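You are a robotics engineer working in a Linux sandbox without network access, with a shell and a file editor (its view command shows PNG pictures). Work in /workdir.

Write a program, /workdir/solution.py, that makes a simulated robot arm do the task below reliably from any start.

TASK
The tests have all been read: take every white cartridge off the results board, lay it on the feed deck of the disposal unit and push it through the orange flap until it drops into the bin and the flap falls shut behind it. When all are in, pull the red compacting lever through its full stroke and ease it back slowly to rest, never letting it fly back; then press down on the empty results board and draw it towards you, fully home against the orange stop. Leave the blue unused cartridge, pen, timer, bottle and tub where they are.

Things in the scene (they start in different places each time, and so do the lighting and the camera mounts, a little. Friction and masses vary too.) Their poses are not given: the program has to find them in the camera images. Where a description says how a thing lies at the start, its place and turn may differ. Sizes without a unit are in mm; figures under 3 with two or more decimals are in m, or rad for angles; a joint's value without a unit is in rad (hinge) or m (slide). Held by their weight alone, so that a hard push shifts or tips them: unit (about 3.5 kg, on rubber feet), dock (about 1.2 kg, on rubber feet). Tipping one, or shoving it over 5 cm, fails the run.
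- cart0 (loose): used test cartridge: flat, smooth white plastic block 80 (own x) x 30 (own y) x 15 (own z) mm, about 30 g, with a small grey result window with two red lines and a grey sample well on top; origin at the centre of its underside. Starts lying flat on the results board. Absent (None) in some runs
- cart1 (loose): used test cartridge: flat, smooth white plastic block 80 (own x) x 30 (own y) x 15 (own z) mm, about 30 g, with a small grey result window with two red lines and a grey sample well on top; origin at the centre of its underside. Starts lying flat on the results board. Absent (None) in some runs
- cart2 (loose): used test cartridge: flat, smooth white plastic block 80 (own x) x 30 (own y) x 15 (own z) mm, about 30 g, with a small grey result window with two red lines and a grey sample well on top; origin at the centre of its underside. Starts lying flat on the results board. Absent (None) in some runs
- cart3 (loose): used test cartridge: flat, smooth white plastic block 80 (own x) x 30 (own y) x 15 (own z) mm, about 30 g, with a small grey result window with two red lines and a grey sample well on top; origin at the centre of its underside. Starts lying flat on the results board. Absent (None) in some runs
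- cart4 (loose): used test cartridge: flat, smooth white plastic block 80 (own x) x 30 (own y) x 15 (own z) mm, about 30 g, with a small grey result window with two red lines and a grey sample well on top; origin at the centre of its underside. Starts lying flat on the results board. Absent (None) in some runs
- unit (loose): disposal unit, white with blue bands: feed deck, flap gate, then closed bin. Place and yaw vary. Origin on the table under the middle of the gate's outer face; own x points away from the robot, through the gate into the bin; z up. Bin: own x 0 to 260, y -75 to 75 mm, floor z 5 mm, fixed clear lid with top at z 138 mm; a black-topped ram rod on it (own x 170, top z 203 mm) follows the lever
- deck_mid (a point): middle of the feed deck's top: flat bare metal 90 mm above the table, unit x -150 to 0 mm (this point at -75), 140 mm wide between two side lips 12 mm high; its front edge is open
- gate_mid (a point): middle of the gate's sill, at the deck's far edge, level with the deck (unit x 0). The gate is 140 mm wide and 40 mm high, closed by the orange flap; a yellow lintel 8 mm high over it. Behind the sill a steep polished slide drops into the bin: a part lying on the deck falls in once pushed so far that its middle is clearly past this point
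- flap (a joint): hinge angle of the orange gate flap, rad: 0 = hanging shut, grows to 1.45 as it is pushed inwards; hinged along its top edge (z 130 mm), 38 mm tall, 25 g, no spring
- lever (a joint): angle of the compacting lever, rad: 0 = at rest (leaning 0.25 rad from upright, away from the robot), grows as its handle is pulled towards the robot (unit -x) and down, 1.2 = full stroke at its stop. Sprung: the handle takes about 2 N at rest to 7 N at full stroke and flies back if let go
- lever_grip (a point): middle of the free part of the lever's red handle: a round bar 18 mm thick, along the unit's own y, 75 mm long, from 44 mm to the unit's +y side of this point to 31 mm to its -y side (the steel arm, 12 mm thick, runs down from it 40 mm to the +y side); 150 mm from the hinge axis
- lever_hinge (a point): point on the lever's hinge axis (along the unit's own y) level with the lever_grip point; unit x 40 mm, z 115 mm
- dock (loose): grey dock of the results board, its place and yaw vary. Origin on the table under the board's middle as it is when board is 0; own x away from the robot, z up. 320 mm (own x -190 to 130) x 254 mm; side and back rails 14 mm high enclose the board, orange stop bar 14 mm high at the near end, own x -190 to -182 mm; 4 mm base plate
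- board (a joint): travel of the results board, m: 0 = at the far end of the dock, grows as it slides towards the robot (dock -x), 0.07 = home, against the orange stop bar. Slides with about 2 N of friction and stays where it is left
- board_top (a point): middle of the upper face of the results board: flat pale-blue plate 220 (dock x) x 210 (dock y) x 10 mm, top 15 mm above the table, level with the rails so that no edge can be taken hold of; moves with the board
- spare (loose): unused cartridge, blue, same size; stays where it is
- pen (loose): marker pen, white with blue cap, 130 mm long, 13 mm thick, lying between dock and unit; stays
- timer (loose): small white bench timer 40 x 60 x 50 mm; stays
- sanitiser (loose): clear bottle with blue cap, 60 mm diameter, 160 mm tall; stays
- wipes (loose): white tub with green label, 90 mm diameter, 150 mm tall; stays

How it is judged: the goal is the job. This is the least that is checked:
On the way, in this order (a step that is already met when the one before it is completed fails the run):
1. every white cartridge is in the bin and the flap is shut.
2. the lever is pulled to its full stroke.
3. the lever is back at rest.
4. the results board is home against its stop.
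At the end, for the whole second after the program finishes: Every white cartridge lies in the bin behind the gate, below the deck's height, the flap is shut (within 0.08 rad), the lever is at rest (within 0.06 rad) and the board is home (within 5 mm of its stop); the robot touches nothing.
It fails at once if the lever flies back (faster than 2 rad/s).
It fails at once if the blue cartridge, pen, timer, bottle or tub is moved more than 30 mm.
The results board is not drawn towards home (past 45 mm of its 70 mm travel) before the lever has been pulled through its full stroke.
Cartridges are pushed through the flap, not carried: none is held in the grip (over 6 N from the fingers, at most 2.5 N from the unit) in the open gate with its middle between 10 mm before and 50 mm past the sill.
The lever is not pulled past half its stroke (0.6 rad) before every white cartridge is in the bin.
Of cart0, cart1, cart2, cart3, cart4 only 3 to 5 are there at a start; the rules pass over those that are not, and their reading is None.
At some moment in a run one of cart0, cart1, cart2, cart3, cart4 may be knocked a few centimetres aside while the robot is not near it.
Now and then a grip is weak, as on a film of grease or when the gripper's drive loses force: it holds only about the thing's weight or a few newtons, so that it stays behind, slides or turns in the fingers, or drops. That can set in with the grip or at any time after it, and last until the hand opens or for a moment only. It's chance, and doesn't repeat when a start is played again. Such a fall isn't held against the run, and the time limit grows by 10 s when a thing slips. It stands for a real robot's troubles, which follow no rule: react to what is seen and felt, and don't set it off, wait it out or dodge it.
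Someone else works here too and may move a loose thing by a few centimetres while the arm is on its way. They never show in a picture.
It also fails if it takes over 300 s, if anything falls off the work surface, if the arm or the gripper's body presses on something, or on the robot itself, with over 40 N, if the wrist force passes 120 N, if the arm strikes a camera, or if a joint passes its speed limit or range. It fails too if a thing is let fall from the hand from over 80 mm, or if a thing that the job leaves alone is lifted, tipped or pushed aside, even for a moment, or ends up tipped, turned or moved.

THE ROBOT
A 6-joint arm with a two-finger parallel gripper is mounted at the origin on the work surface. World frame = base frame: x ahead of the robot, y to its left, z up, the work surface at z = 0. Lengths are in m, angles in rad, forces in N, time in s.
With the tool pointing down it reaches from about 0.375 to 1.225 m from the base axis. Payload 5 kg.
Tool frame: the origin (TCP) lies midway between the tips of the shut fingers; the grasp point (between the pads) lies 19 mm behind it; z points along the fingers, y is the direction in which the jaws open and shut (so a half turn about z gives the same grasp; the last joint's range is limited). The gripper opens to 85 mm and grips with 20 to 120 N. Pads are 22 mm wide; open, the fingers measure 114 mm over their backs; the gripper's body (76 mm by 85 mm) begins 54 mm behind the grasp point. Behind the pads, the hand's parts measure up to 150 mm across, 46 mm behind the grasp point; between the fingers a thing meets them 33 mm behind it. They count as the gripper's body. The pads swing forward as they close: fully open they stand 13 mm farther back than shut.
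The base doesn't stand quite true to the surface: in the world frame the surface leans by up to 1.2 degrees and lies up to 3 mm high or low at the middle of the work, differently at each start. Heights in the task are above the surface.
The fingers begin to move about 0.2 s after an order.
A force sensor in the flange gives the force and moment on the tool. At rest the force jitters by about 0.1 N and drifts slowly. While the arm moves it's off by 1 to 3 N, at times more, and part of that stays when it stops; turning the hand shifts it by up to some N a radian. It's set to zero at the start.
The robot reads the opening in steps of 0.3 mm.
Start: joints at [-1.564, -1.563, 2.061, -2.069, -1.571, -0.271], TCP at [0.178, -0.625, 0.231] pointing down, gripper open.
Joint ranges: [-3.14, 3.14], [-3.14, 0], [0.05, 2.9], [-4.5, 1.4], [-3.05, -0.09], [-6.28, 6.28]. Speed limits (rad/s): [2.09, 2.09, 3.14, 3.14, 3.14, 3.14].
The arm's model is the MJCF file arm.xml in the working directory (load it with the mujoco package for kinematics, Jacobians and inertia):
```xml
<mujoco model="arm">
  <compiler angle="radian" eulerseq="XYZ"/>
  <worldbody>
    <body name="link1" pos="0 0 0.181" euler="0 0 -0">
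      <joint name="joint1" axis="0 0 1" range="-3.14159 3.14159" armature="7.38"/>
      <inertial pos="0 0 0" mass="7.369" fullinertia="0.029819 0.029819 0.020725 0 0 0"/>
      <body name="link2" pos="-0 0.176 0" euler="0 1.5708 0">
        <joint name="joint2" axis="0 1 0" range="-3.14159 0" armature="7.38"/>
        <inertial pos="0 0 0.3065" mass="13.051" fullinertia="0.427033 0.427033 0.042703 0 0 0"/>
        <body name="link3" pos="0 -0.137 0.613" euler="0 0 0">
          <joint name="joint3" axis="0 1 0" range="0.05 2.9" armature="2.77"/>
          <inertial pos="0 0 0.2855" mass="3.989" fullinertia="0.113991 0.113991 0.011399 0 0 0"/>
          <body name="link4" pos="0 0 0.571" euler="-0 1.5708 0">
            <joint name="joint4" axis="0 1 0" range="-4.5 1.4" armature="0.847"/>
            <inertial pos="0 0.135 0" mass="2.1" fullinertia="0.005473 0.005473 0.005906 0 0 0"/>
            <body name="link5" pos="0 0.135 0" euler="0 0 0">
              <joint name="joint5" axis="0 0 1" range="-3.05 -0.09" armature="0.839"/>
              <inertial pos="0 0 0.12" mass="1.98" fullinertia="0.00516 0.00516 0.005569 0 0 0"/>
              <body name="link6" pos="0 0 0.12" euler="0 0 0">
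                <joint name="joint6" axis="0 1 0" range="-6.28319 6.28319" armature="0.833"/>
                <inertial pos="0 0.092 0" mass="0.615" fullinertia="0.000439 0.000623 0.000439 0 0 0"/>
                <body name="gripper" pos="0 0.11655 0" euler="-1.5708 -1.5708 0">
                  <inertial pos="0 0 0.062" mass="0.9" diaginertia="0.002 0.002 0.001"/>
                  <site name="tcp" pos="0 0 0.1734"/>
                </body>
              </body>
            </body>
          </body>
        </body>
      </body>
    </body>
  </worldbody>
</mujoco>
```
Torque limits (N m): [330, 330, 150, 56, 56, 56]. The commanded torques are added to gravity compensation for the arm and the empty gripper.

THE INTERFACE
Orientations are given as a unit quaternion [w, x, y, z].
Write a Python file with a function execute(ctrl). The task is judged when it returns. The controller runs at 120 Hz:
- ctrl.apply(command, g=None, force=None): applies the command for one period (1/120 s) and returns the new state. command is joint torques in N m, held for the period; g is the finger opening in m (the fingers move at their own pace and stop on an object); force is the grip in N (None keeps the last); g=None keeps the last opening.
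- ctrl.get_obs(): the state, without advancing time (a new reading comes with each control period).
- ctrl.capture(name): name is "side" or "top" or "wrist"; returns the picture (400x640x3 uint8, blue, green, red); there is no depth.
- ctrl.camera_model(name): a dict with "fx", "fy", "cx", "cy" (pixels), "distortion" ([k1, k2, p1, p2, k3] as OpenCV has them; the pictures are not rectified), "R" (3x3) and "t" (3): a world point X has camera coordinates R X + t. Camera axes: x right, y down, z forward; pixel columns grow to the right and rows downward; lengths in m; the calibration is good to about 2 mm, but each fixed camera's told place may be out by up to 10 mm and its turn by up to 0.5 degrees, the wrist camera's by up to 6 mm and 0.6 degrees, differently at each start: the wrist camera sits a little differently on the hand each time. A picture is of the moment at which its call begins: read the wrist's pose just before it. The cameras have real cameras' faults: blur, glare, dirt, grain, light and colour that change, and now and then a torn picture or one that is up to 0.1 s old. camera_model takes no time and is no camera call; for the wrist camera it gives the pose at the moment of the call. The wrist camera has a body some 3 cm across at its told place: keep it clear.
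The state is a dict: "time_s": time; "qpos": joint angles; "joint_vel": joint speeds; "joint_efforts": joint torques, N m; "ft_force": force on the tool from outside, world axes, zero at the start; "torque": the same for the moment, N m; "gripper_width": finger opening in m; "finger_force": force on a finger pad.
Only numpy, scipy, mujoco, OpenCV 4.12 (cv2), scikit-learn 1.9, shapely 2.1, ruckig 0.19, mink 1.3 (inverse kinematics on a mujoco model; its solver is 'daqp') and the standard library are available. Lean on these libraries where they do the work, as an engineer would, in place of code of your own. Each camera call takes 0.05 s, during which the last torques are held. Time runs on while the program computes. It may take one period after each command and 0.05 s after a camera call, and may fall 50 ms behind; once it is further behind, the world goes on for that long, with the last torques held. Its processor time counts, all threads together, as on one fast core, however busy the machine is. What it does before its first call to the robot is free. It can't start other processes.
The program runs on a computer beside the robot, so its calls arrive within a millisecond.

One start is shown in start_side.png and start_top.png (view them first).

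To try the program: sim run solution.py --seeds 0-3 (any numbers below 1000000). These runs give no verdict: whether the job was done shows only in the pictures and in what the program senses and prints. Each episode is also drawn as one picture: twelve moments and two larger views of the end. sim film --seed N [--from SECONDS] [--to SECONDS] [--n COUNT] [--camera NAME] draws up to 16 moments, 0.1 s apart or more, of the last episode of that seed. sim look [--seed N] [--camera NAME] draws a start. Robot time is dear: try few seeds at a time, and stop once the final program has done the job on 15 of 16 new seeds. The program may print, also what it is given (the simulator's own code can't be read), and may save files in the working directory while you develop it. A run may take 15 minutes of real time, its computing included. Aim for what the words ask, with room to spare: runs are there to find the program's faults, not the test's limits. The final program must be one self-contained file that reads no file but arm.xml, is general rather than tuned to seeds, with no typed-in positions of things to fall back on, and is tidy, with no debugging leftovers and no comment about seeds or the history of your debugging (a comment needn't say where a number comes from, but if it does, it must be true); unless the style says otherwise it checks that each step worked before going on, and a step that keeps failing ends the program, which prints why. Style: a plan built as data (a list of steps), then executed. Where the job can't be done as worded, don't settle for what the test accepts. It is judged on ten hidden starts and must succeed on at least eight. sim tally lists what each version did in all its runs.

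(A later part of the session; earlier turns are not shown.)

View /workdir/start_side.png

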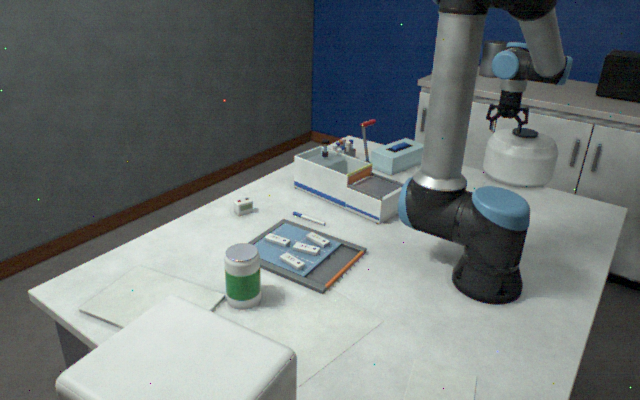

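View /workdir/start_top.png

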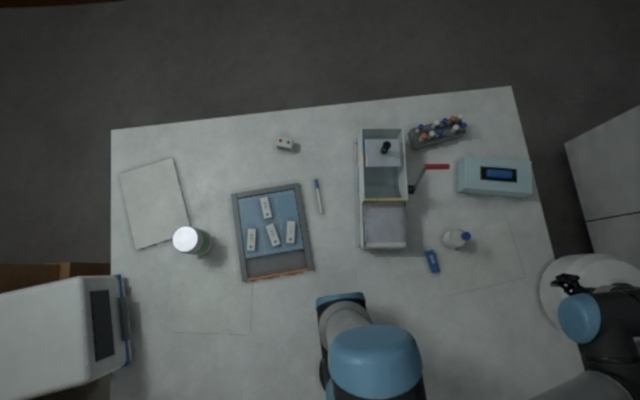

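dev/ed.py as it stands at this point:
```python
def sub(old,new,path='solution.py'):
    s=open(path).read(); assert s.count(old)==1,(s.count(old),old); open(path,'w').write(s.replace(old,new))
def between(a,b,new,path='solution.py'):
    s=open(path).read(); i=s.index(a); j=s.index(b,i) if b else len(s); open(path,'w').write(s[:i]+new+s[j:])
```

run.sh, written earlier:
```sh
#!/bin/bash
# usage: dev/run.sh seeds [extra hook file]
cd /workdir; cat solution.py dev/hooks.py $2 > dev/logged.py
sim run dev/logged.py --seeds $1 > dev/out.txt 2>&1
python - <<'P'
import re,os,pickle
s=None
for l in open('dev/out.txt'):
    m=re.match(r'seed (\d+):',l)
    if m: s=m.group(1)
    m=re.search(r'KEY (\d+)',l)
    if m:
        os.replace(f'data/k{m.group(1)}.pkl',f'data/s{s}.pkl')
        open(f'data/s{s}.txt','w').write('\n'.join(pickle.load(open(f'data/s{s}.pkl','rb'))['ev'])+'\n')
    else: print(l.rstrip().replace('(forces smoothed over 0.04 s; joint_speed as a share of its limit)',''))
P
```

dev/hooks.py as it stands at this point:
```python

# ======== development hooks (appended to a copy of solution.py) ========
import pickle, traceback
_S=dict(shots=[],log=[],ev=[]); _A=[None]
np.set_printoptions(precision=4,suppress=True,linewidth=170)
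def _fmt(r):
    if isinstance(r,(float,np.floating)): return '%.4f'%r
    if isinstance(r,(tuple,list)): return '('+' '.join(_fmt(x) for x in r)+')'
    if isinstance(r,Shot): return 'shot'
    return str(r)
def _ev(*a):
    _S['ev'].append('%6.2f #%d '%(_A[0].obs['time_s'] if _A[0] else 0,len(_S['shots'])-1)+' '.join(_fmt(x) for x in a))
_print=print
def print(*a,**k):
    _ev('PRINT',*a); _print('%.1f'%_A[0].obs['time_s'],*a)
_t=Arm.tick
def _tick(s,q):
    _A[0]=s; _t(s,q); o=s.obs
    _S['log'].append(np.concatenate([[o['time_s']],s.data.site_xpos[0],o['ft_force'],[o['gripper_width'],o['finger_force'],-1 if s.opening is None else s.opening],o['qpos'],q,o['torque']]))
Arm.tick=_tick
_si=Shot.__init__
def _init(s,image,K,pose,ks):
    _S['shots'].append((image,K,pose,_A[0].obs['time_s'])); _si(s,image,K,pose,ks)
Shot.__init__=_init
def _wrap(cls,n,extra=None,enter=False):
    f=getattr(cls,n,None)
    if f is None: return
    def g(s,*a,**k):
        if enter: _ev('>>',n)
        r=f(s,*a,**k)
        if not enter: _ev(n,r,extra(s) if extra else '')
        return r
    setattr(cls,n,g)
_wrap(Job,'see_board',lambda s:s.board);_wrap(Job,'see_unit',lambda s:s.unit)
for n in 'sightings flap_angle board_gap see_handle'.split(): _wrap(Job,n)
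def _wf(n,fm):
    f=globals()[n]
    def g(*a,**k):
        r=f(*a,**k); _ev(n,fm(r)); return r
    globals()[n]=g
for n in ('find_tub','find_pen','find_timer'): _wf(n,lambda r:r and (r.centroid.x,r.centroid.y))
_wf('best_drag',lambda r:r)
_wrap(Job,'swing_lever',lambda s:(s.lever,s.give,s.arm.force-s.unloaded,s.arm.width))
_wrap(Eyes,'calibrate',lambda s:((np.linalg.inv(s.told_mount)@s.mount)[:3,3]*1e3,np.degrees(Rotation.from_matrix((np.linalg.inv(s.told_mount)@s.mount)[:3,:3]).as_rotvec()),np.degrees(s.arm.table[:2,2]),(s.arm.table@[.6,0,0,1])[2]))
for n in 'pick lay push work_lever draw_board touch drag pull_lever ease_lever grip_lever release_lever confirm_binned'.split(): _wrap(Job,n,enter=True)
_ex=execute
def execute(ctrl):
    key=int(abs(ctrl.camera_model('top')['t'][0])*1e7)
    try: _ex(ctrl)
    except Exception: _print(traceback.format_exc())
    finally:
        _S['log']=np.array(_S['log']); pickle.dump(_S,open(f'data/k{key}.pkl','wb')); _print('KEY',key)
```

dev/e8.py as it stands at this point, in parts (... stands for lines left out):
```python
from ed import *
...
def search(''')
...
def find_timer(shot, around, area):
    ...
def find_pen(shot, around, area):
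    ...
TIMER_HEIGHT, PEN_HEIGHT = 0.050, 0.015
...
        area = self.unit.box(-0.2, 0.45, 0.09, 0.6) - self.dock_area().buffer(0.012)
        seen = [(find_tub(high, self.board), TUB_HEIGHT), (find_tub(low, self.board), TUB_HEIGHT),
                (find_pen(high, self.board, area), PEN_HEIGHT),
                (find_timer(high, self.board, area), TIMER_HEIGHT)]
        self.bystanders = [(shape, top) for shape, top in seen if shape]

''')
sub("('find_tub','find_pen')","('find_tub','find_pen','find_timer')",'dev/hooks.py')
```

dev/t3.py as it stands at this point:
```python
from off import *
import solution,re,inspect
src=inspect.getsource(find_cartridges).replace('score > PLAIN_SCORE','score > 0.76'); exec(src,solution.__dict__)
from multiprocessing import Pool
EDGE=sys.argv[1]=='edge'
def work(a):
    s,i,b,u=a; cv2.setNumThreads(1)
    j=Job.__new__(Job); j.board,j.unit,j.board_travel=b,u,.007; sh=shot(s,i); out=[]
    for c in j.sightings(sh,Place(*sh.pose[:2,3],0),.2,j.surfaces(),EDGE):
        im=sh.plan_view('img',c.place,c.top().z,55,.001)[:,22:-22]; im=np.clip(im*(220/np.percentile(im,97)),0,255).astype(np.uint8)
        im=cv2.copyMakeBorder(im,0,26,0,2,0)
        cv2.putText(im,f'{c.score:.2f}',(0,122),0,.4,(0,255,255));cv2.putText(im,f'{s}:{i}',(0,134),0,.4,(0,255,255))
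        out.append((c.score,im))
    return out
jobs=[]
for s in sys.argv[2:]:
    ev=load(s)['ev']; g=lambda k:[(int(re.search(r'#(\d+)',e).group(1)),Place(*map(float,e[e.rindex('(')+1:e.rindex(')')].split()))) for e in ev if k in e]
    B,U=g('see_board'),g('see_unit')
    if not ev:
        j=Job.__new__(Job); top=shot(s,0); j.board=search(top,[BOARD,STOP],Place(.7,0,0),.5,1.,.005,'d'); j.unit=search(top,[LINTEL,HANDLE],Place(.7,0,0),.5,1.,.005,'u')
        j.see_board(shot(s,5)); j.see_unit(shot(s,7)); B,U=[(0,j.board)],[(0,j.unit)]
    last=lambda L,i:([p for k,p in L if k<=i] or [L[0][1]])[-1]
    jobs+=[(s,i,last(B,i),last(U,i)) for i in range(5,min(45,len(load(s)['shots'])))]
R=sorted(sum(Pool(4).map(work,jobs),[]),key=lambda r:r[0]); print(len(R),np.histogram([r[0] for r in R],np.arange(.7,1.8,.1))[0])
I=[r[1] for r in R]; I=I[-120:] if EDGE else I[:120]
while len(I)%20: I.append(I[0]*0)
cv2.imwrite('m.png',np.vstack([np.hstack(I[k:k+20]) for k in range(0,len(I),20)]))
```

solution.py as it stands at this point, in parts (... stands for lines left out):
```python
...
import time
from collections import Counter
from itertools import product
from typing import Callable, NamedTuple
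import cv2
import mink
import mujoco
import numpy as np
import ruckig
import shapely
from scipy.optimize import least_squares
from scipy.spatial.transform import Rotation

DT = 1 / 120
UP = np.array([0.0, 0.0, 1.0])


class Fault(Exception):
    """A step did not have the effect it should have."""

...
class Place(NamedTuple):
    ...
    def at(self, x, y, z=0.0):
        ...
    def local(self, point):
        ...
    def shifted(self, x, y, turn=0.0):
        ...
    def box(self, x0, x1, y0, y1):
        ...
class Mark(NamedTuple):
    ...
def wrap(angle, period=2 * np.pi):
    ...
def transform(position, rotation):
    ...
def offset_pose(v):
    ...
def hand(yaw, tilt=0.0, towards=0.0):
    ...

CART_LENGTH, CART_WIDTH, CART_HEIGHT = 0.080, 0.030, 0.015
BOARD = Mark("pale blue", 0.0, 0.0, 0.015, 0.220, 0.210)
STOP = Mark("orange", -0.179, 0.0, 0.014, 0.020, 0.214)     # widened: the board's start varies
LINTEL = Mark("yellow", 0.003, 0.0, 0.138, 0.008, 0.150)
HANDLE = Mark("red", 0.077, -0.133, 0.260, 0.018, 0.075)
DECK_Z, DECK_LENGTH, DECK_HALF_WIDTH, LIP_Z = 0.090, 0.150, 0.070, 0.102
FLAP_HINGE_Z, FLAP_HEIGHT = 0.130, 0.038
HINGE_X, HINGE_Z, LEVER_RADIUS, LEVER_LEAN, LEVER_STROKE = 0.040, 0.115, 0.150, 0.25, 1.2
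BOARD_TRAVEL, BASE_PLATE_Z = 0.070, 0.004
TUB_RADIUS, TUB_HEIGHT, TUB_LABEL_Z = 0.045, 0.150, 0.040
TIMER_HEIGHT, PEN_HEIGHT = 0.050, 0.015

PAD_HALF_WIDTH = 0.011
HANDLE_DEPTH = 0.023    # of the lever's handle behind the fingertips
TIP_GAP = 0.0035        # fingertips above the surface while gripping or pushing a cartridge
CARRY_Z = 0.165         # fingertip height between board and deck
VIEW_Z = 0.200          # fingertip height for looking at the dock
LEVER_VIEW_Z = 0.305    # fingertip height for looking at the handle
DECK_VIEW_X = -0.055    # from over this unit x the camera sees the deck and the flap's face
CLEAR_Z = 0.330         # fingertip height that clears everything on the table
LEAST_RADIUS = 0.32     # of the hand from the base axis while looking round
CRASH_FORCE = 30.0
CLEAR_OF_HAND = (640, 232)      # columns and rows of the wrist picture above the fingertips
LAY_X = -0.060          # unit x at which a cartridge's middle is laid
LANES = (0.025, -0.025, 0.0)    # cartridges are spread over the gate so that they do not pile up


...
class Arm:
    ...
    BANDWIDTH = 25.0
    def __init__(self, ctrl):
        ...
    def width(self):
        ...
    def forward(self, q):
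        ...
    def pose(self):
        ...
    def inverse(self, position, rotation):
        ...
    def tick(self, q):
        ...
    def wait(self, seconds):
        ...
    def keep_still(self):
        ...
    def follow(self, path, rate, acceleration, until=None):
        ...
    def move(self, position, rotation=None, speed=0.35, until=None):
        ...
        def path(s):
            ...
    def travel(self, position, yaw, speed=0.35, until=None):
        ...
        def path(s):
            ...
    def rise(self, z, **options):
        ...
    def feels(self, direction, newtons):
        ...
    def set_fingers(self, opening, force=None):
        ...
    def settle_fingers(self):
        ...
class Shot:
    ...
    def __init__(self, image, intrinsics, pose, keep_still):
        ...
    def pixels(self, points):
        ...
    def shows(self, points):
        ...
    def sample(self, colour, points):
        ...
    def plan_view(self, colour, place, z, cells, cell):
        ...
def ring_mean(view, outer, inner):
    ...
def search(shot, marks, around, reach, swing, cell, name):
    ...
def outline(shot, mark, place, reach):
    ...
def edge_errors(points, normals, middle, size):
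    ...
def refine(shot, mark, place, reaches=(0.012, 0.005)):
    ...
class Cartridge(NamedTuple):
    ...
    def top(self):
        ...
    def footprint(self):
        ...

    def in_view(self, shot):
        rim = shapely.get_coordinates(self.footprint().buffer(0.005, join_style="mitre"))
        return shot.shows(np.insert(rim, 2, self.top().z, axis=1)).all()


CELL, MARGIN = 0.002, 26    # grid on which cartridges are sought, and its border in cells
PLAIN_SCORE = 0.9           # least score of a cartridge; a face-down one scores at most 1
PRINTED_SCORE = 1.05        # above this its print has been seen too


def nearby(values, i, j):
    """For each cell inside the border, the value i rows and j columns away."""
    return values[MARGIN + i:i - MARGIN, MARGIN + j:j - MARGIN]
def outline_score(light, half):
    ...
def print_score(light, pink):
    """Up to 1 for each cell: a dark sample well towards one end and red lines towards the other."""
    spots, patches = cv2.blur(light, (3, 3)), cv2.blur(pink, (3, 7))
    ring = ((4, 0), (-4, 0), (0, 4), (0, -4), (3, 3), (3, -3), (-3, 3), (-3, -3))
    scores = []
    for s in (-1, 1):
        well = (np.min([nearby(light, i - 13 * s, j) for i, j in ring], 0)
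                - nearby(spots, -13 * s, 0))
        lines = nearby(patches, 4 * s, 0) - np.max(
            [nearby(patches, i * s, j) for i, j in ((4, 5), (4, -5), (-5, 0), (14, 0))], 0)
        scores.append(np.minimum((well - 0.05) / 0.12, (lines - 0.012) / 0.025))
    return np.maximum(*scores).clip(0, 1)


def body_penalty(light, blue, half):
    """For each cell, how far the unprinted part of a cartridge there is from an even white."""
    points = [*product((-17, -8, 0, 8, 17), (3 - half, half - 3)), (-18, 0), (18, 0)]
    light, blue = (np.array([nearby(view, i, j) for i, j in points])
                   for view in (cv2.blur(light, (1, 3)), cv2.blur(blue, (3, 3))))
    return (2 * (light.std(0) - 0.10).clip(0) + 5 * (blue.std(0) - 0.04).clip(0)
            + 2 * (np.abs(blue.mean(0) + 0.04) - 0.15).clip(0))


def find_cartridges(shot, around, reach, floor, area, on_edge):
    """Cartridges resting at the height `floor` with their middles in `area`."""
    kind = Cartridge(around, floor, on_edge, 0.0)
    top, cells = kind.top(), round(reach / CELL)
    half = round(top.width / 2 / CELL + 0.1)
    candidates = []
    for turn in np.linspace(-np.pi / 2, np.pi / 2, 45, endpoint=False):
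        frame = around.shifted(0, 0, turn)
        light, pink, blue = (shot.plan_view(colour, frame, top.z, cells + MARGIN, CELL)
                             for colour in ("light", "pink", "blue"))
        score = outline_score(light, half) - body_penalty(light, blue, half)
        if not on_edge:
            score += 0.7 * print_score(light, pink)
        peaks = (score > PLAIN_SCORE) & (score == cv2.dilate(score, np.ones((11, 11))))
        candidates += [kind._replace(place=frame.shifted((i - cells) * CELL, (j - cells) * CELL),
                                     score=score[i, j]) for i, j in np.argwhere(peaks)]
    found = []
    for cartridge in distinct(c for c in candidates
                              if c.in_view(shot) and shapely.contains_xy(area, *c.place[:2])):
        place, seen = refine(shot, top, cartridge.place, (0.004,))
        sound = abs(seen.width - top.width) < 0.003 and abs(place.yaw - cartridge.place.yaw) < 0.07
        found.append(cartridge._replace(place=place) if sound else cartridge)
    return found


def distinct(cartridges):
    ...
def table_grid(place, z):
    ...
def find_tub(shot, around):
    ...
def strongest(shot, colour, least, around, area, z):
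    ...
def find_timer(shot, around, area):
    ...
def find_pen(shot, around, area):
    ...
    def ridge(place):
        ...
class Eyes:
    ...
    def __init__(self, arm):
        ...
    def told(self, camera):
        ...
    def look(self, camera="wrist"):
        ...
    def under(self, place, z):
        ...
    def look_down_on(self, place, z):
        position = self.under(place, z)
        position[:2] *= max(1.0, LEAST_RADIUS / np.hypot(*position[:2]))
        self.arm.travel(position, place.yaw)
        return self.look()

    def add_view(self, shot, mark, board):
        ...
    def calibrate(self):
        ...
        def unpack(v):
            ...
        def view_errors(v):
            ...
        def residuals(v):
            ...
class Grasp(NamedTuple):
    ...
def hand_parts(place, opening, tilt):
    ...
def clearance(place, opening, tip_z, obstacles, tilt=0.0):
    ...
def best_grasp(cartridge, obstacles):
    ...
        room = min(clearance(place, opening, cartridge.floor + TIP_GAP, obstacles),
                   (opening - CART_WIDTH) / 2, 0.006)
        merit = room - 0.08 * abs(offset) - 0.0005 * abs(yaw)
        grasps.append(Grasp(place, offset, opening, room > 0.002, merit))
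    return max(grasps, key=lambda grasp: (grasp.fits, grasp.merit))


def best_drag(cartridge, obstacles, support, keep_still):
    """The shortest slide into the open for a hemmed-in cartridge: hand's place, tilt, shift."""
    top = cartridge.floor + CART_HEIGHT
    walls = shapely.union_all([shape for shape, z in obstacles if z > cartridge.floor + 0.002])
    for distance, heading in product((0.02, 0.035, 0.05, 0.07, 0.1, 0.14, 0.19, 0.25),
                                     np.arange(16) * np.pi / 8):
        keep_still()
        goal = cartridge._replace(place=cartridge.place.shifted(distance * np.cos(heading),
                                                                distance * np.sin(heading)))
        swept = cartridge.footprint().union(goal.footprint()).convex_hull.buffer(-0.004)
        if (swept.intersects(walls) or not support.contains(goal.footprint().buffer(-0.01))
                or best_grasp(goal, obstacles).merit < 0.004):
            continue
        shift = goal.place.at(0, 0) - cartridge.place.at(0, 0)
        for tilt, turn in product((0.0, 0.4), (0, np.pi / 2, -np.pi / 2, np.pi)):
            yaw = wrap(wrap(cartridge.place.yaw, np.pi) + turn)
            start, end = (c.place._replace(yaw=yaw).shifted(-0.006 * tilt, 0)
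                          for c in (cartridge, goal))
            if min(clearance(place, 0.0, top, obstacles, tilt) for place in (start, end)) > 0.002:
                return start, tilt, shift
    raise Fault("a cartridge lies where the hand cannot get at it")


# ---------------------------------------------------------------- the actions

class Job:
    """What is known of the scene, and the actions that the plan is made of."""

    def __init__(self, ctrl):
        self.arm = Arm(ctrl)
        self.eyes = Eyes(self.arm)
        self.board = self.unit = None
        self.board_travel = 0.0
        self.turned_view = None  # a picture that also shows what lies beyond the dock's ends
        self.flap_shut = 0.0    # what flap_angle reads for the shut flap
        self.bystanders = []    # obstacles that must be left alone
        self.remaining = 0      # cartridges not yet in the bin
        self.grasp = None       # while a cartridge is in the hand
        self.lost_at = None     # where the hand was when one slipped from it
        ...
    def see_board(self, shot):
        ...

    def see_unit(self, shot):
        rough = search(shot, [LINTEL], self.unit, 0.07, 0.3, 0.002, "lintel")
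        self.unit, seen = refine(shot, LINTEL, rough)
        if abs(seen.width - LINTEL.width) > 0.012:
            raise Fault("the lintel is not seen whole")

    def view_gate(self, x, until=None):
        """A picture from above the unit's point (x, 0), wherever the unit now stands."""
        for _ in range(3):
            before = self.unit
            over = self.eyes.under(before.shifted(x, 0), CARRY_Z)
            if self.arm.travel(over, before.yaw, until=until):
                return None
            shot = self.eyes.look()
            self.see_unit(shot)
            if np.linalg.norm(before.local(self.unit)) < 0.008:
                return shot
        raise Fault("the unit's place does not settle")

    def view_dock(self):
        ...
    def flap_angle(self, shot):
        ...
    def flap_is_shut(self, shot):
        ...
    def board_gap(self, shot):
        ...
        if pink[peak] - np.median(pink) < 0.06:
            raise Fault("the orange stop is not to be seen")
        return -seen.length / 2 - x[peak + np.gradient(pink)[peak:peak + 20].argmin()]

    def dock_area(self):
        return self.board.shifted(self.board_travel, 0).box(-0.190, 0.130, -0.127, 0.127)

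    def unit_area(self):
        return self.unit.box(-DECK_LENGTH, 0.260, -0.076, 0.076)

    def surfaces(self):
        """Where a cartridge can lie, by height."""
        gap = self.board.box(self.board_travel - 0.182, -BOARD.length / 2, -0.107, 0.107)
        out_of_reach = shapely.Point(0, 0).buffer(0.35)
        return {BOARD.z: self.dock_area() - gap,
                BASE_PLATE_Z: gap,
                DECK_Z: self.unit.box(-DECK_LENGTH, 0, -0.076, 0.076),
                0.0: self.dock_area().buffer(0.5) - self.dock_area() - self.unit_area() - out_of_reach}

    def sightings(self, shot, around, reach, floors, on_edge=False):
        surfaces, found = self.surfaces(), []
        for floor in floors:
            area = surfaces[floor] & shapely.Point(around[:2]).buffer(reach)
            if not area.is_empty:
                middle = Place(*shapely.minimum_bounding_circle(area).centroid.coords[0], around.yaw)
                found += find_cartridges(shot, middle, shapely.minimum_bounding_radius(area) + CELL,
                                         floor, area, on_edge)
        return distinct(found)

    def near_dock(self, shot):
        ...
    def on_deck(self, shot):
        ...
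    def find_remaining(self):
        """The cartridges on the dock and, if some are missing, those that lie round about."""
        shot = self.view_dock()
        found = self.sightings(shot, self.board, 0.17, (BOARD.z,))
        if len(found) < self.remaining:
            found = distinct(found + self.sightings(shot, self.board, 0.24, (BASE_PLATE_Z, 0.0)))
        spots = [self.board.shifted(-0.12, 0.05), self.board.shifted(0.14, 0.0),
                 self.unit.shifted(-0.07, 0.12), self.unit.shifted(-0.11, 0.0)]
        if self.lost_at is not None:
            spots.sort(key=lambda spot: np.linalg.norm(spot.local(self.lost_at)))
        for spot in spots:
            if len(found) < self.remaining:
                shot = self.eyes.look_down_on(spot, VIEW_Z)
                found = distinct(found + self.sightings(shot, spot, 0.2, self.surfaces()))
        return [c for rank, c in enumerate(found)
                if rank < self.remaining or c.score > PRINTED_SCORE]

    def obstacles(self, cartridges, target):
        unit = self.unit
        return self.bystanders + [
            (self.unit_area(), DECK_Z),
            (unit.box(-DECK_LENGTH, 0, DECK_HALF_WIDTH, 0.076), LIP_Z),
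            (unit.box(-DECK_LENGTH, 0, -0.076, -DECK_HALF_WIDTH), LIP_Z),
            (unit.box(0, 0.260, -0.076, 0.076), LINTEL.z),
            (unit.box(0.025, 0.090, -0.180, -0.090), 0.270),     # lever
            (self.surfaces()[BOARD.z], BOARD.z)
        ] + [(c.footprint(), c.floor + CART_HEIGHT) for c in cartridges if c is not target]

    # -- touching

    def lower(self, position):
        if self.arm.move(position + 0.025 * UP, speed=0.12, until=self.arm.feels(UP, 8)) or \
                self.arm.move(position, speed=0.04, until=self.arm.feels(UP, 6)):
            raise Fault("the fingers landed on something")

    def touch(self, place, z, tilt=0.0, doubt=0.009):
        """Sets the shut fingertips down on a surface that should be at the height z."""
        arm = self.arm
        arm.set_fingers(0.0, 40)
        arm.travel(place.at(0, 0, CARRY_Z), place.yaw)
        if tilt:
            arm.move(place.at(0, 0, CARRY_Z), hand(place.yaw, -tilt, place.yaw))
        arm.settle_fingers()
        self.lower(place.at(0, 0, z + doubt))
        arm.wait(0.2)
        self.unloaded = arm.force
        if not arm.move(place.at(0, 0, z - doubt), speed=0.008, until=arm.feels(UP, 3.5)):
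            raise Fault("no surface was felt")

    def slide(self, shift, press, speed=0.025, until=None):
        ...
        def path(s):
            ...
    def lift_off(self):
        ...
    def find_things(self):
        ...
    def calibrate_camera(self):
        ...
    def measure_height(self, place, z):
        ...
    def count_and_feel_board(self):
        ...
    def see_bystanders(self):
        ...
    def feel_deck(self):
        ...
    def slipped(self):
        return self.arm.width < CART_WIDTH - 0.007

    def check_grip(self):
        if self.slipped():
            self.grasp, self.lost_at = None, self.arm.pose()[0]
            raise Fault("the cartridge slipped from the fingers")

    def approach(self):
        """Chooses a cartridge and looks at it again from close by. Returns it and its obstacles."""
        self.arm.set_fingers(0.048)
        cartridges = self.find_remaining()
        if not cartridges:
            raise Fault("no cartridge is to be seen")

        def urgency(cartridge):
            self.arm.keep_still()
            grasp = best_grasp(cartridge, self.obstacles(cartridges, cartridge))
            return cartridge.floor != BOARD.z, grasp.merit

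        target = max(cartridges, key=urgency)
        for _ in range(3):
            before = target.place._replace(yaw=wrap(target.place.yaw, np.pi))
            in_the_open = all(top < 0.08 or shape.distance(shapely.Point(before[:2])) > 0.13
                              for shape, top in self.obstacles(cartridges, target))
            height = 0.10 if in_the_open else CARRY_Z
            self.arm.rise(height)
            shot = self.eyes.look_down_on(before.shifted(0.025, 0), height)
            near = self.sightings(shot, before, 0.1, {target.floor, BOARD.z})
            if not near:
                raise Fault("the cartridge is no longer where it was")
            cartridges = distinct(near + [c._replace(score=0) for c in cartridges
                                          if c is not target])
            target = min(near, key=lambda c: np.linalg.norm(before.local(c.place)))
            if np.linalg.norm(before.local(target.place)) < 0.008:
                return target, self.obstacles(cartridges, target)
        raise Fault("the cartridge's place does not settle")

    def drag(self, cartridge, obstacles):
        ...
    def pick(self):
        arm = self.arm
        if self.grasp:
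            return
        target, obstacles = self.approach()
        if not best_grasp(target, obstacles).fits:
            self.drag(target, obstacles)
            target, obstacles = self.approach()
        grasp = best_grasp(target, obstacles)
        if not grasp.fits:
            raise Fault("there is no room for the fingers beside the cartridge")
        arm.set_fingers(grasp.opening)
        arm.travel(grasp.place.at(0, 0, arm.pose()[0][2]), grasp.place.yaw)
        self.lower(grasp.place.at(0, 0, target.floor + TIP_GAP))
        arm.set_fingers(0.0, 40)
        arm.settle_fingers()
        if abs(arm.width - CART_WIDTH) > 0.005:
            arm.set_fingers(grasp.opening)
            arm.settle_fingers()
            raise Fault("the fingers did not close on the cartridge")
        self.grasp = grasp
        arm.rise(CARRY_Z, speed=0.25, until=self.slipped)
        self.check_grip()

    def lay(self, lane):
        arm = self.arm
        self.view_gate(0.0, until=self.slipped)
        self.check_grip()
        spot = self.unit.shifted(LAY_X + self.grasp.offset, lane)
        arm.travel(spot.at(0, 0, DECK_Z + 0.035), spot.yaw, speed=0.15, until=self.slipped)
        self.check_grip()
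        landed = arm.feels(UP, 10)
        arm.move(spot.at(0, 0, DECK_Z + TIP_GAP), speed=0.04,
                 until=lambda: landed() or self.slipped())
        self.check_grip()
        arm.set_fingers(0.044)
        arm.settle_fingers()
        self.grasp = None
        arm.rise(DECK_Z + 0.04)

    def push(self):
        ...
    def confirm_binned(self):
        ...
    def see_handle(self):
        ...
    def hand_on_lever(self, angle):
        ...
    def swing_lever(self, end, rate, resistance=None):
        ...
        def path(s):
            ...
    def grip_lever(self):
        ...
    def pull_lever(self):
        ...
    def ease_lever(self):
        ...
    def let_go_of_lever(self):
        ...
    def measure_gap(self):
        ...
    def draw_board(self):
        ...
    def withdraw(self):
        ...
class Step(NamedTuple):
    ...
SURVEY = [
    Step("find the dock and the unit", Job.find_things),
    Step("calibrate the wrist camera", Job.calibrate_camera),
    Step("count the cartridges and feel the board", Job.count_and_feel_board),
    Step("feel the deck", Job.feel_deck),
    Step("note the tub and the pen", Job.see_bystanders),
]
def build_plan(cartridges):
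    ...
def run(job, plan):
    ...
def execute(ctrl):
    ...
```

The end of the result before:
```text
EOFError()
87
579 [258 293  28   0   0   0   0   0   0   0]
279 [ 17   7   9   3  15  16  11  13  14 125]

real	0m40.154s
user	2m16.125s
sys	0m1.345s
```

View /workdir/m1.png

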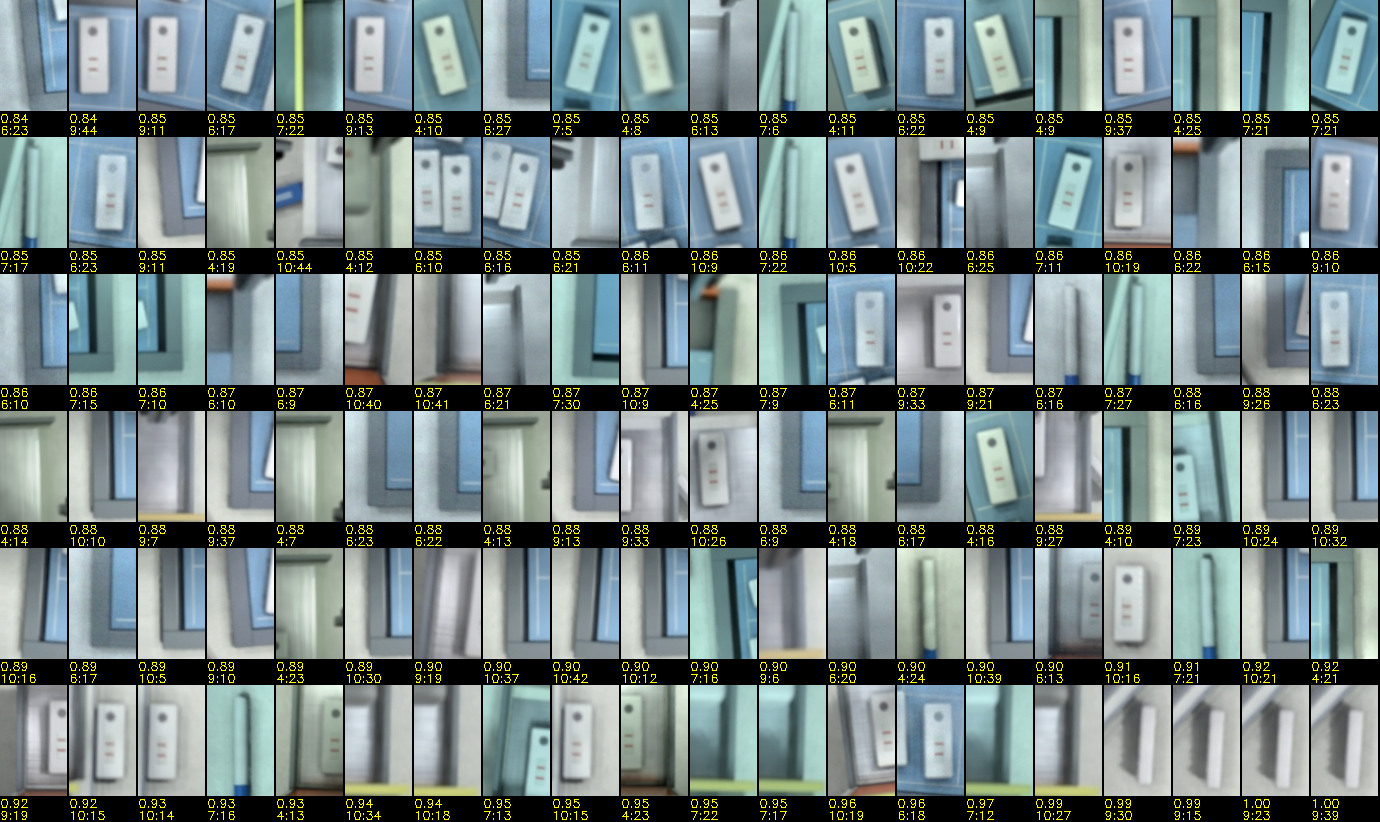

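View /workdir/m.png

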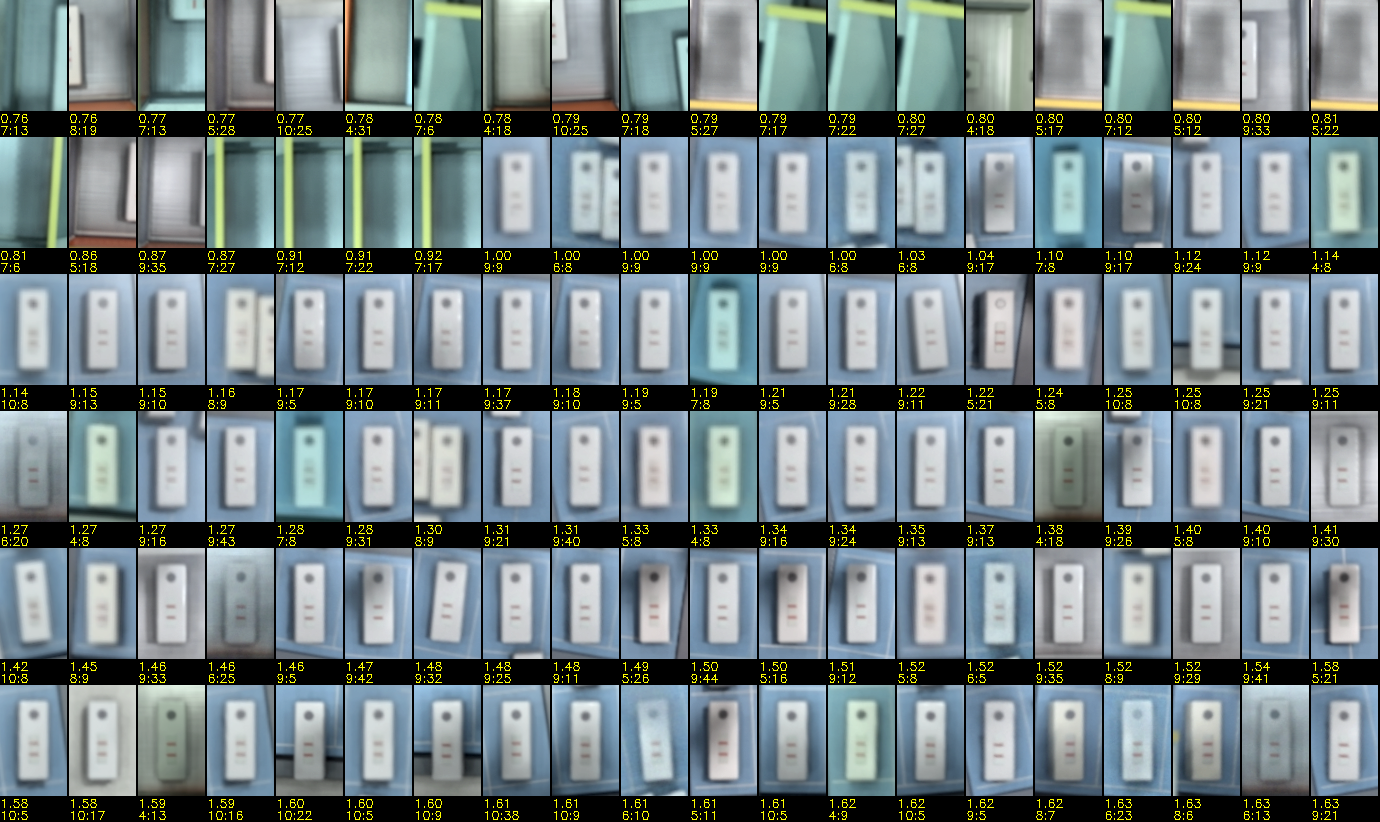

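```bash
cd /workdir; cat > dev/e12.py <<'E'
from ed import *
sub('cv2.blur(pink, (3, 7))','cv2.blur(pink - 0.5 * light, (3, 7))')
between('''        lines = nearby(patches''','''        scores.append''','''        beside = (nearby(patches, 4 * s, 5) + nearby(patches, 4 * s, -5)) / 2
        beyond = (nearby(patches, -5 * s, 0) + nearby(patches, 14 * s, 0)) / 2
        lines = nearby(patches, 4 * s, 0) - np.maximum(beside, beyond)
''')
sub('light.std(0) - 0.10','light.std(0) - 0.14')
sub('''        if not on_edge:
            score += 0.7 * print_score(light, pink)
''','''        score += -dimness(light) if on_edge else 0.7 * print_score(light, pink)
''')
sub('def find_cartridges','''def dimness(light):
    """For each cell, how far a narrow block there is from being brighter than both its flanks."""
    strips = cv2.blur(light, (3, 31))
    flanks = np.maximum(nearby(strips, 0, -6), nearby(strips, 0, 6))
    return (flanks + 0.05 - nearby(strips, 0, 0)).clip(0)


def find_cartridges''')
sub('''    def sightings''','''    def hidden_by_unit(self, shot, z):
        """The part of the level z that the unit covers in a picture."""
        *eye, height = shot.pose[:3, 3]
        shadows = []
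        for x0, x1, top in ((-DECK_LENGTH, 0.0, LIP_Z), (0.0, BIN_LENGTH, LINTEL.z)):
            base = self.unit.box(x0, x1, -UNIT_HALF_WIDTH, UNIT_HALF_WIDTH)
            scale = (height - z) / (height - top)
            shadows.append((base | affinity.scale(base, scale, scale, origin=tuple(eye))).convex_hull)
        return shapely.union_all(shadows)

    def sightings''')
sub('''.buffer(reach)
            if not area''','''.buffer(reach)
            if floor < DECK_Z:
                area -= self.hidden_by_unit(shot, floor + CART_HEIGHT)
            if on_edge:
                area -= shapely.union_all([shape for shape, _ in self.bystanders]).buffer(0.008)
            if not area''')
sub('''from scipy.spatial.transform import Rotation
''','''from scipy.spatial.transform import Rotation
from shapely import affinity
''')
sub('''FLAP_HINGE_Z, FLAP_HEIGHT =''','''BIN_LENGTH, UNIT_HALF_WIDTH = 0.260, 0.076
FLAP_HINGE_Z, FLAP_HEIGHT =''')
between('''    def unit_area''','''    def hidden_by''','''    def unit_area(self, x0=-DECK_LENGTH, x1=BIN_LENGTH):
        return self.unit.box(x0, x1, -UNIT_HALF_WIDTH, UNIT_HALF_WIDTH)

    def surfaces(self):
        """Where a cartridge can lie, by height."""
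        dock = self.dock_area()
        gap = self.board.box(self.board_travel - 0.182, -BOARD.length / 2, -0.107, 0.107)
        table = dock.buffer(0.5) - dock - self.unit_area() - shapely.Point(0, 0).buffer(LEAST_RADIUS)
        return {BOARD.z: dock - gap, BASE_PLATE_Z: gap, DECK_Z: self.unit_area(x1=0), 0.0: table}

''')
sub('''        for x0, x1, top in ((-DECK_LENGTH, 0.0, LIP_Z), (0.0, BIN_LENGTH, LINTEL.z)):
            base = self.unit.box(x0, x1, -UNIT_HALF_WIDTH, UNIT_HALF_WIDTH)
''','''        for base, top in ((self.unit_area(x1=0), LIP_Z), (self.unit_area(x0=0), LINTEL.z)):
''')
sub('DECK_HALF_WIDTH, 0.076)','DECK_HALF_WIDTH, UNIT_HALF_WIDTH)')
sub('-0.076, -DECK_HALF_WIDTH','-UNIT_HALF_WIDTH, -DECK_HALF_WIDTH')
sub('unit.box(0, 0.260, -0.076, 0.076)','self.unit_area(x0=0)')
sub('(c.footprint(), c.floor + CART_HEIGHT)','(c.footprint(), c.top().z)')
between('''        for spot in spots:
            if len(found)''','''        return [c for rank''','''        views = [(shot, self.board)]
        for spot in spots:
            if len(found) < self.remaining:
                views.append((self.eyes.look_down_on(spot, VIEW_Z), spot))
                found = distinct(found + self.sightings(*views[-1], 0.2, self.surfaces()))
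        if len(found) < self.remaining:
            standing = [c._replace(score=c.score - 0.1) for view in views
                        for c in self.sightings(*view, 0.16, self.surfaces(), on_edge=True)]
            found = distinct(found + standing)
''')
sub('''while looking round''','''for looks and for strays''')
between('''    def lower(self''','''    def touch(''','''    def lower(self, position, leeway=0.0):
        """Comes down on a position from above. Landing up to `leeway` early is accepted."""
        arm = self.arm
        if (arm.move(position + 0.025 * UP, speed=0.12, until=arm.feels(UP, 8))
                or arm.move(position, speed=0.04, until=arm.feels(UP, 6))):
            height = arm.pose()[0][2]
            arm.rise(height + 0.003)
            if height > position[2] + leeway:
                raise Fault("the fingers landed on something")

''')
between('''    def approach(self)''','''        arm.set_fingers(0.0, 40)
        arm.settle_fingers()
        if abs(arm.width - CART''','''    def choose(self, cartridges):
        """Strays come first, then whichever is easiest to grasp."""
        def urgency(cartridge):
            self.arm.keep_still()
            grasp = best_grasp(cartridge, self.obstacles(cartridges, cartridge))
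            return cartridge.floor != BOARD.z, grasp.merit

        return max(cartridges, key=urgency)

    def look_closely(self, target, cartridges):
        """Sees the target again from close by. Returns it and all cartridges as now known."""
        self.arm.set_fingers(0.048)
        for _ in range(3):
            before = target.place._replace(yaw=wrap(target.place.yaw, np.pi))
            in_the_open = all(top < 0.08 or shape.distance(shapely.Point(before[:2])) > 0.13
                              for shape, top in self.obstacles(cartridges, target))
            height = 0.10 if in_the_open else CARRY_Z
            self.arm.rise(height)
            shot = self.eyes.look_down_on(before.shifted(0.025, 0), height)
            floors = {target.floor} if target.floor == DECK_Z else (BOARD.z, BASE_PLATE_Z, 0.0)
            near = self.sightings(shot, before, 0.03 if target.on_edge else 0.1, floors,
                                  target.on_edge)
            if not near:
                raise Fault("the cartridge is no longer where it was")
            cartridges = distinct(near + [c._replace(score=0) for c in cartridges
                                          if c is not target])
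            target = min(near, key=lambda c: np.linalg.norm(before.local(c.place)))
            if np.linalg.norm(before.local(target.place)) < 0.008:
                return target, cartridges
        raise Fault("the cartridge's place does not settle")

    def drag(self, cartridge, obstacles):
        """Slides a cartridge aside, or tips one on edge over. Returns how it should then lie."""
        start, tilt, goal = best_drag(cartridge, obstacles, self.surfaces()[cartridge.floor],
                                      self.arm.keep_still)
        self.arm.rise(CARRY_Z)
        self.touch(start, cartridge.top().z + PAD_HALF_WIDTH * np.sin(tilt), tilt, 0.014)
        self.slide(goal.place.at(0, 0) - cartridge.place.at(0, 0), 4.0)
        self.lift_off()
        return goal

    def pick(self):
        arm = self.arm
        if self.grasp:
            return
        cartridges = self.find_remaining()
        if not cartridges:
            raise Fault("no cartridge is to be seen")
        target = self.choose(cartridges)
        for _ in range(3):
            target, cartridges = self.look_closely(target, cartridges)
            obstacles = self.obstacles(cartridges, target)
            grasp = best_grasp(target, obstacles)
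            if grasp.fits and not target.on_edge:
                break
            cartridges.remove(target)
            target = self.drag(target, obstacles)
        else:
            raise Fault("there is no room for the fingers beside the cartridge")
        arm.set_fingers(grasp.opening)
        arm.travel(grasp.place.at(0, 0, arm.pose()[0][2]), grasp.place.yaw)
        self.lower(grasp.place.at(0, 0, target.floor + TIP_GAP), leeway=CART_HEIGHT)
''')
sub('''            if self.arm.travel(over, before.yaw, until=until):''','''            if self.arm.travel(over, before.yaw, **options):''')
sub('def view_gate(self, x, until=None):','def view_gate(self, x, **options):')
sub('self.view_gate(0.0, until=self.slipped)','self.view_gate(0.0, speed=0.22, until=self.slipped)')
sub('''        self.arm.travel(position, place.yaw)
''','''        if z < CARRY_Z and np.linalg.norm((position - self.arm.pose()[0])[:2]) > 0.15:
            self.arm.travel(np.append(position[:2], CARRY_Z), place.yaw)
        self.arm.travel(position, place.yaw)
''')
between('def best_drag','''

# ---------------------------------------------------------------- the actions''','''def best_drag(cartridge, obstacles, support, keep_still):
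    """The shortest slide into the open; sideways, so that it falls flat, for one on edge.

    Returns the place and tilt of the hand that presses on it, and the cartridge as it will lie.
    """
    walls = shapely.union_all([shape for shape, z in obstacles if z > cartridge.floor + 0.002])

    def merit(goal):
        keep_still()
        return best_grasp(goal, obstacles).merit

    def moved(distance, heading):
        place = cartridge.place.shifted(distance * np.cos(heading), distance * np.sin(heading))
        return cartridge._replace(place=place, on_edge=False)

    def is_open(goal):
        swept = (cartridge.footprint() | goal.footprint()).convex_hull.buffer(-0.003)
        scraped = (swept & walls).area - (cartridge.footprint() & walls).area
        return (scraped <= 0 and support.contains(goal.footprint().buffer(-0.01))
                and merit(goal) > 0.004)

    if cartridge.on_edge:
        goals = sorted((moved(0.025, s * np.pi / 2) for s in (-1, 1)), key=merit, reverse=True)
    else:
        slides = product((0.02, 0.035, 0.05, 0.07, 0.1, 0.14, 0.19, 0.25), np.arange(32) * np.pi / 16)
        goals = filter(is_open, (moved(*slide) for slide in slides))
    for goal in goals:
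        for tilt, turn in product((0.0, 0.4), (0, np.pi / 2, -np.pi / 2, np.pi)):
            yaw = wrap(wrap(cartridge.place.yaw, np.pi) + turn)
            ends = [c.place._replace(yaw=yaw).shifted(-0.015 * tilt, 0) for c in (cartridge, goal)]
            if all(clearance(end, 0.0, cartridge.top().z, obstacles, tilt) > 0.001 for end in ends):
                return ends[0], tilt, goal
    raise Fault("a cartridge lies where the hand cannot get at it")
''')
sub('-0.015 * tilt','-0.006 * tilt')
sub('    _S[\'shots\'].append((image,K,pose,_A[0].obs[\'time_s\']))','    _S[\'shots\'].append((image if len(_S[\'shots\'])<72 else None,K,pose,_A[0].obs[\'time_s\']))','dev/hooks.py')
sub("j.board_travel=b,u,.007","j.board_travel,j.bystanders=b,u,.007,[]",'dev/t3.py')
E
python dev/e12.py; python dev/t3.py edge 9 10 4 6 7; cp m.png m1.png; python dev/t3.py flat 1 2 9 10 4 5 6 7 8; python -c "
import cv2,numpy as np
a=cv2.imread('m1.png');b=cv2.imread('m.png');cv2.imwrite('m.png',np.vstack([a[-274:],b[:137*4]]))"
```

View /workdir/m.png

```text
244 [ 65 161  18   0   0   0   0   0   0   0]
317 [ 15  12   5   1   0   3   3   3   6 191]
```

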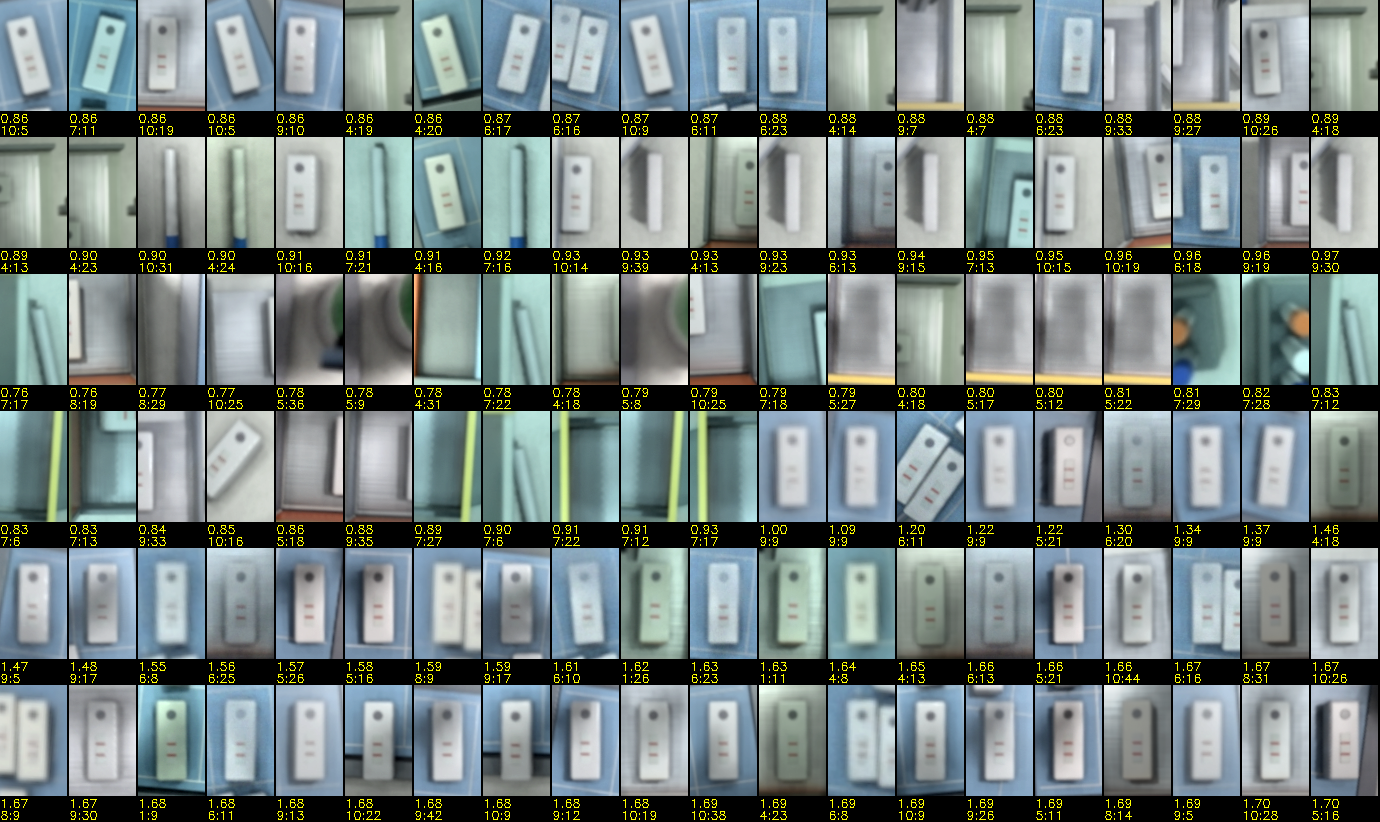

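```bash
cd /workdir; cat > dev/e13.py <<'E'
from ed import *
sub('flanks + 0.05 -','flanks - 0.05 -')
sub('PLAIN_SCORE = 0.9 ','PLAIN_SCORE = 0.92')
sub('''        score += -dimness(light) if on_edge else 0.7 * print_score(light, pink)
''','''        if on_edge:
            score -= dimness(light)
        else:
            score += np.interp(score, (0.4, 0.7), (0.0, 0.7)) * print_score(light, pink)
''')
E
python dev/e13.py; python dev/t3.py flat 1 2 3 9 10 4 5 6 7 8; python -c "
import cv2;cv2.imwrite('m.png',cv2.imread('m.png')[137:137*3])"
cat > dev/drop2.py <<'E'

# development only: set the first cartridge down on edge on the table, drop later ones
_lay=Job.lay; _n=[0]
def _lay2(s,lane):
    _n[0]+=1
    if _n[0]==1:
        a=s.arm; P=s.board.shifted(-0.03,-0.19); print('INJECT on edge')
        a.travel(P.at(0,0,.165),P.yaw); a.move(P.at(0,0,.165),hand(P.yaw,1.15,P.yaw-np.pi/2)); a.move(P.at(0,0,.07),speed=.1)
        a.set_fingers(.085); a.wait(.6); a.move(P.at(0,0.05,.1)); a.set_fingers(0.); a.rise(.2); a.move(a.pose()[0],hand(P.yaw)); s.check_grip()
    _lay(s,lane)
Job.lay=_lay2
E
sed 's/^DROPS=.*/DROPS=[0.25,0.10,0.17]/' dev/drop.py > dev/drop3.py; time dev/run.sh 11,12,9 dev/drop3.py | grep -v -E "done: (lay|push|find|cal|count|feel|note)"
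```

View /workdir/m.png

```text
346 [ 13  10   5   1   0   2   3   3   7 203]
seed 11: ran (212.05 s, 0.55 s of it while the program computed)
  peaks : {'wrist_N': 7.29, 'joint_speed': 0.5}; upsets: ['cart4 knocked at 25.6 s']
  printed:
    39.6 done: pick cartridge 1
    40.1 INJECT drop 0.25
    40.7 failed: lay cartridge 1 on the deck: the cartridge slipped from the fingers
    69.3 failed: pick cartridge 1: the cartridge is no longer where it was
    97.6 failed: pick cartridge 1: the cartridge is no longer where it was
    125.7 failed: pick cartridge 1: the cartridge is no longer where it was
    154.3 failed: pick cartridge 1: the cartridge is no longer where it was
    182.2 failed: pick cartridge 1: the cartridge is no longer where it was
    210.4 failed: pick cartridge 1: the cartridge is no longer where it was
    210.4 giving up: 'pick cartridge 1' failed 6 times: the cartridge is no longer where it was
seed 12: ran (206.44 s, 0.57 s of it while the program computed)
  peaks : {'wrist_N': 16.64, 'joint_speed': 0.5}; upsets: ['cart2 knocked at 16.7 s']
  printed:
    43.4 done: pick cartridge 1
    43.8 INJECT drop 0.25
    44.5 failed: lay cartridge 1 on the deck: the cartridge slipped from the fingers
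    55.8 done: pick cartridge 1
    75.3 done: pick cartridge 2
    76.2 INJECT drop 0.1
    77.1 failed: lay cartridge 2 on the deck: the cartridge slipped from the fingers
    87.1 done: pick cartridge 2
    103.9 done: pick cartridge 3
    104.8 INJECT drop 0.17
    105.5 failed: lay cartridge 3 on the deck: the cartridge slipped from the fingers
    131.6 done: pick cartridge 3
    149.6 done: pick cartridge 4
    165.9 done: confirm that all are in the bin
    172.7 done: grip the lever
    178.4 done: pull the lever to its stop
    187.3 done: ease the lever back to rest
    204.8 done: draw the board home
    204.8 the job is done
seed 9: ran (241.68 s, 0.55 s of it while the program computed)
  peaks : {'wrist_N': 16.25, 'joint_speed': 0.5}; upsets: ['unit was moved 22 mm at 22.8 s', 'cart4 knocked at 43.2 s']
  printed:
    40.0 done: pick cartridge 1
    40.6 INJECT drop 0.25
    41.2 failed: lay cartridge 1 on the deck: the cartridge slipped from the fingers
    63.8 done: pick cartridge 1
    82.0 done: pick cartridge 2
    83.7 INJECT drop 0.1
    84.2 failed: lay cartridge 2 on the deck: the cartridge slipped from the fingers
    102.7 done: pick cartridge 2
    120.1 done: pick cartridge 3
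    121.3 INJECT drop 0.17
    122.0 failed: lay cartridge 3 on the deck: the cartridge slipped from the fingers
    146.9 done: pick cartridge 3
    165.2 done: pick cartridge 4
    185.0 done: pick cartridge 5
    201.6 done: confirm that all are in the bin
    208.3 done: grip the lever
    213.7 done: pull the lever to its stop
    222.7 done: ease the lever back to rest
    240.1 done: draw the board home
    240.1 the job is done
seed 9 drawn, picture: /workdir/pics/film_23_9.png
seed 11 drawn, picture: /workdir/pics/film_23_11.png
seed 12 drawn, picture: /workdir/pics/film_23_12.png
3 run

real	12m39.422s
user	0m0.388s
sys	0m0.239s
```

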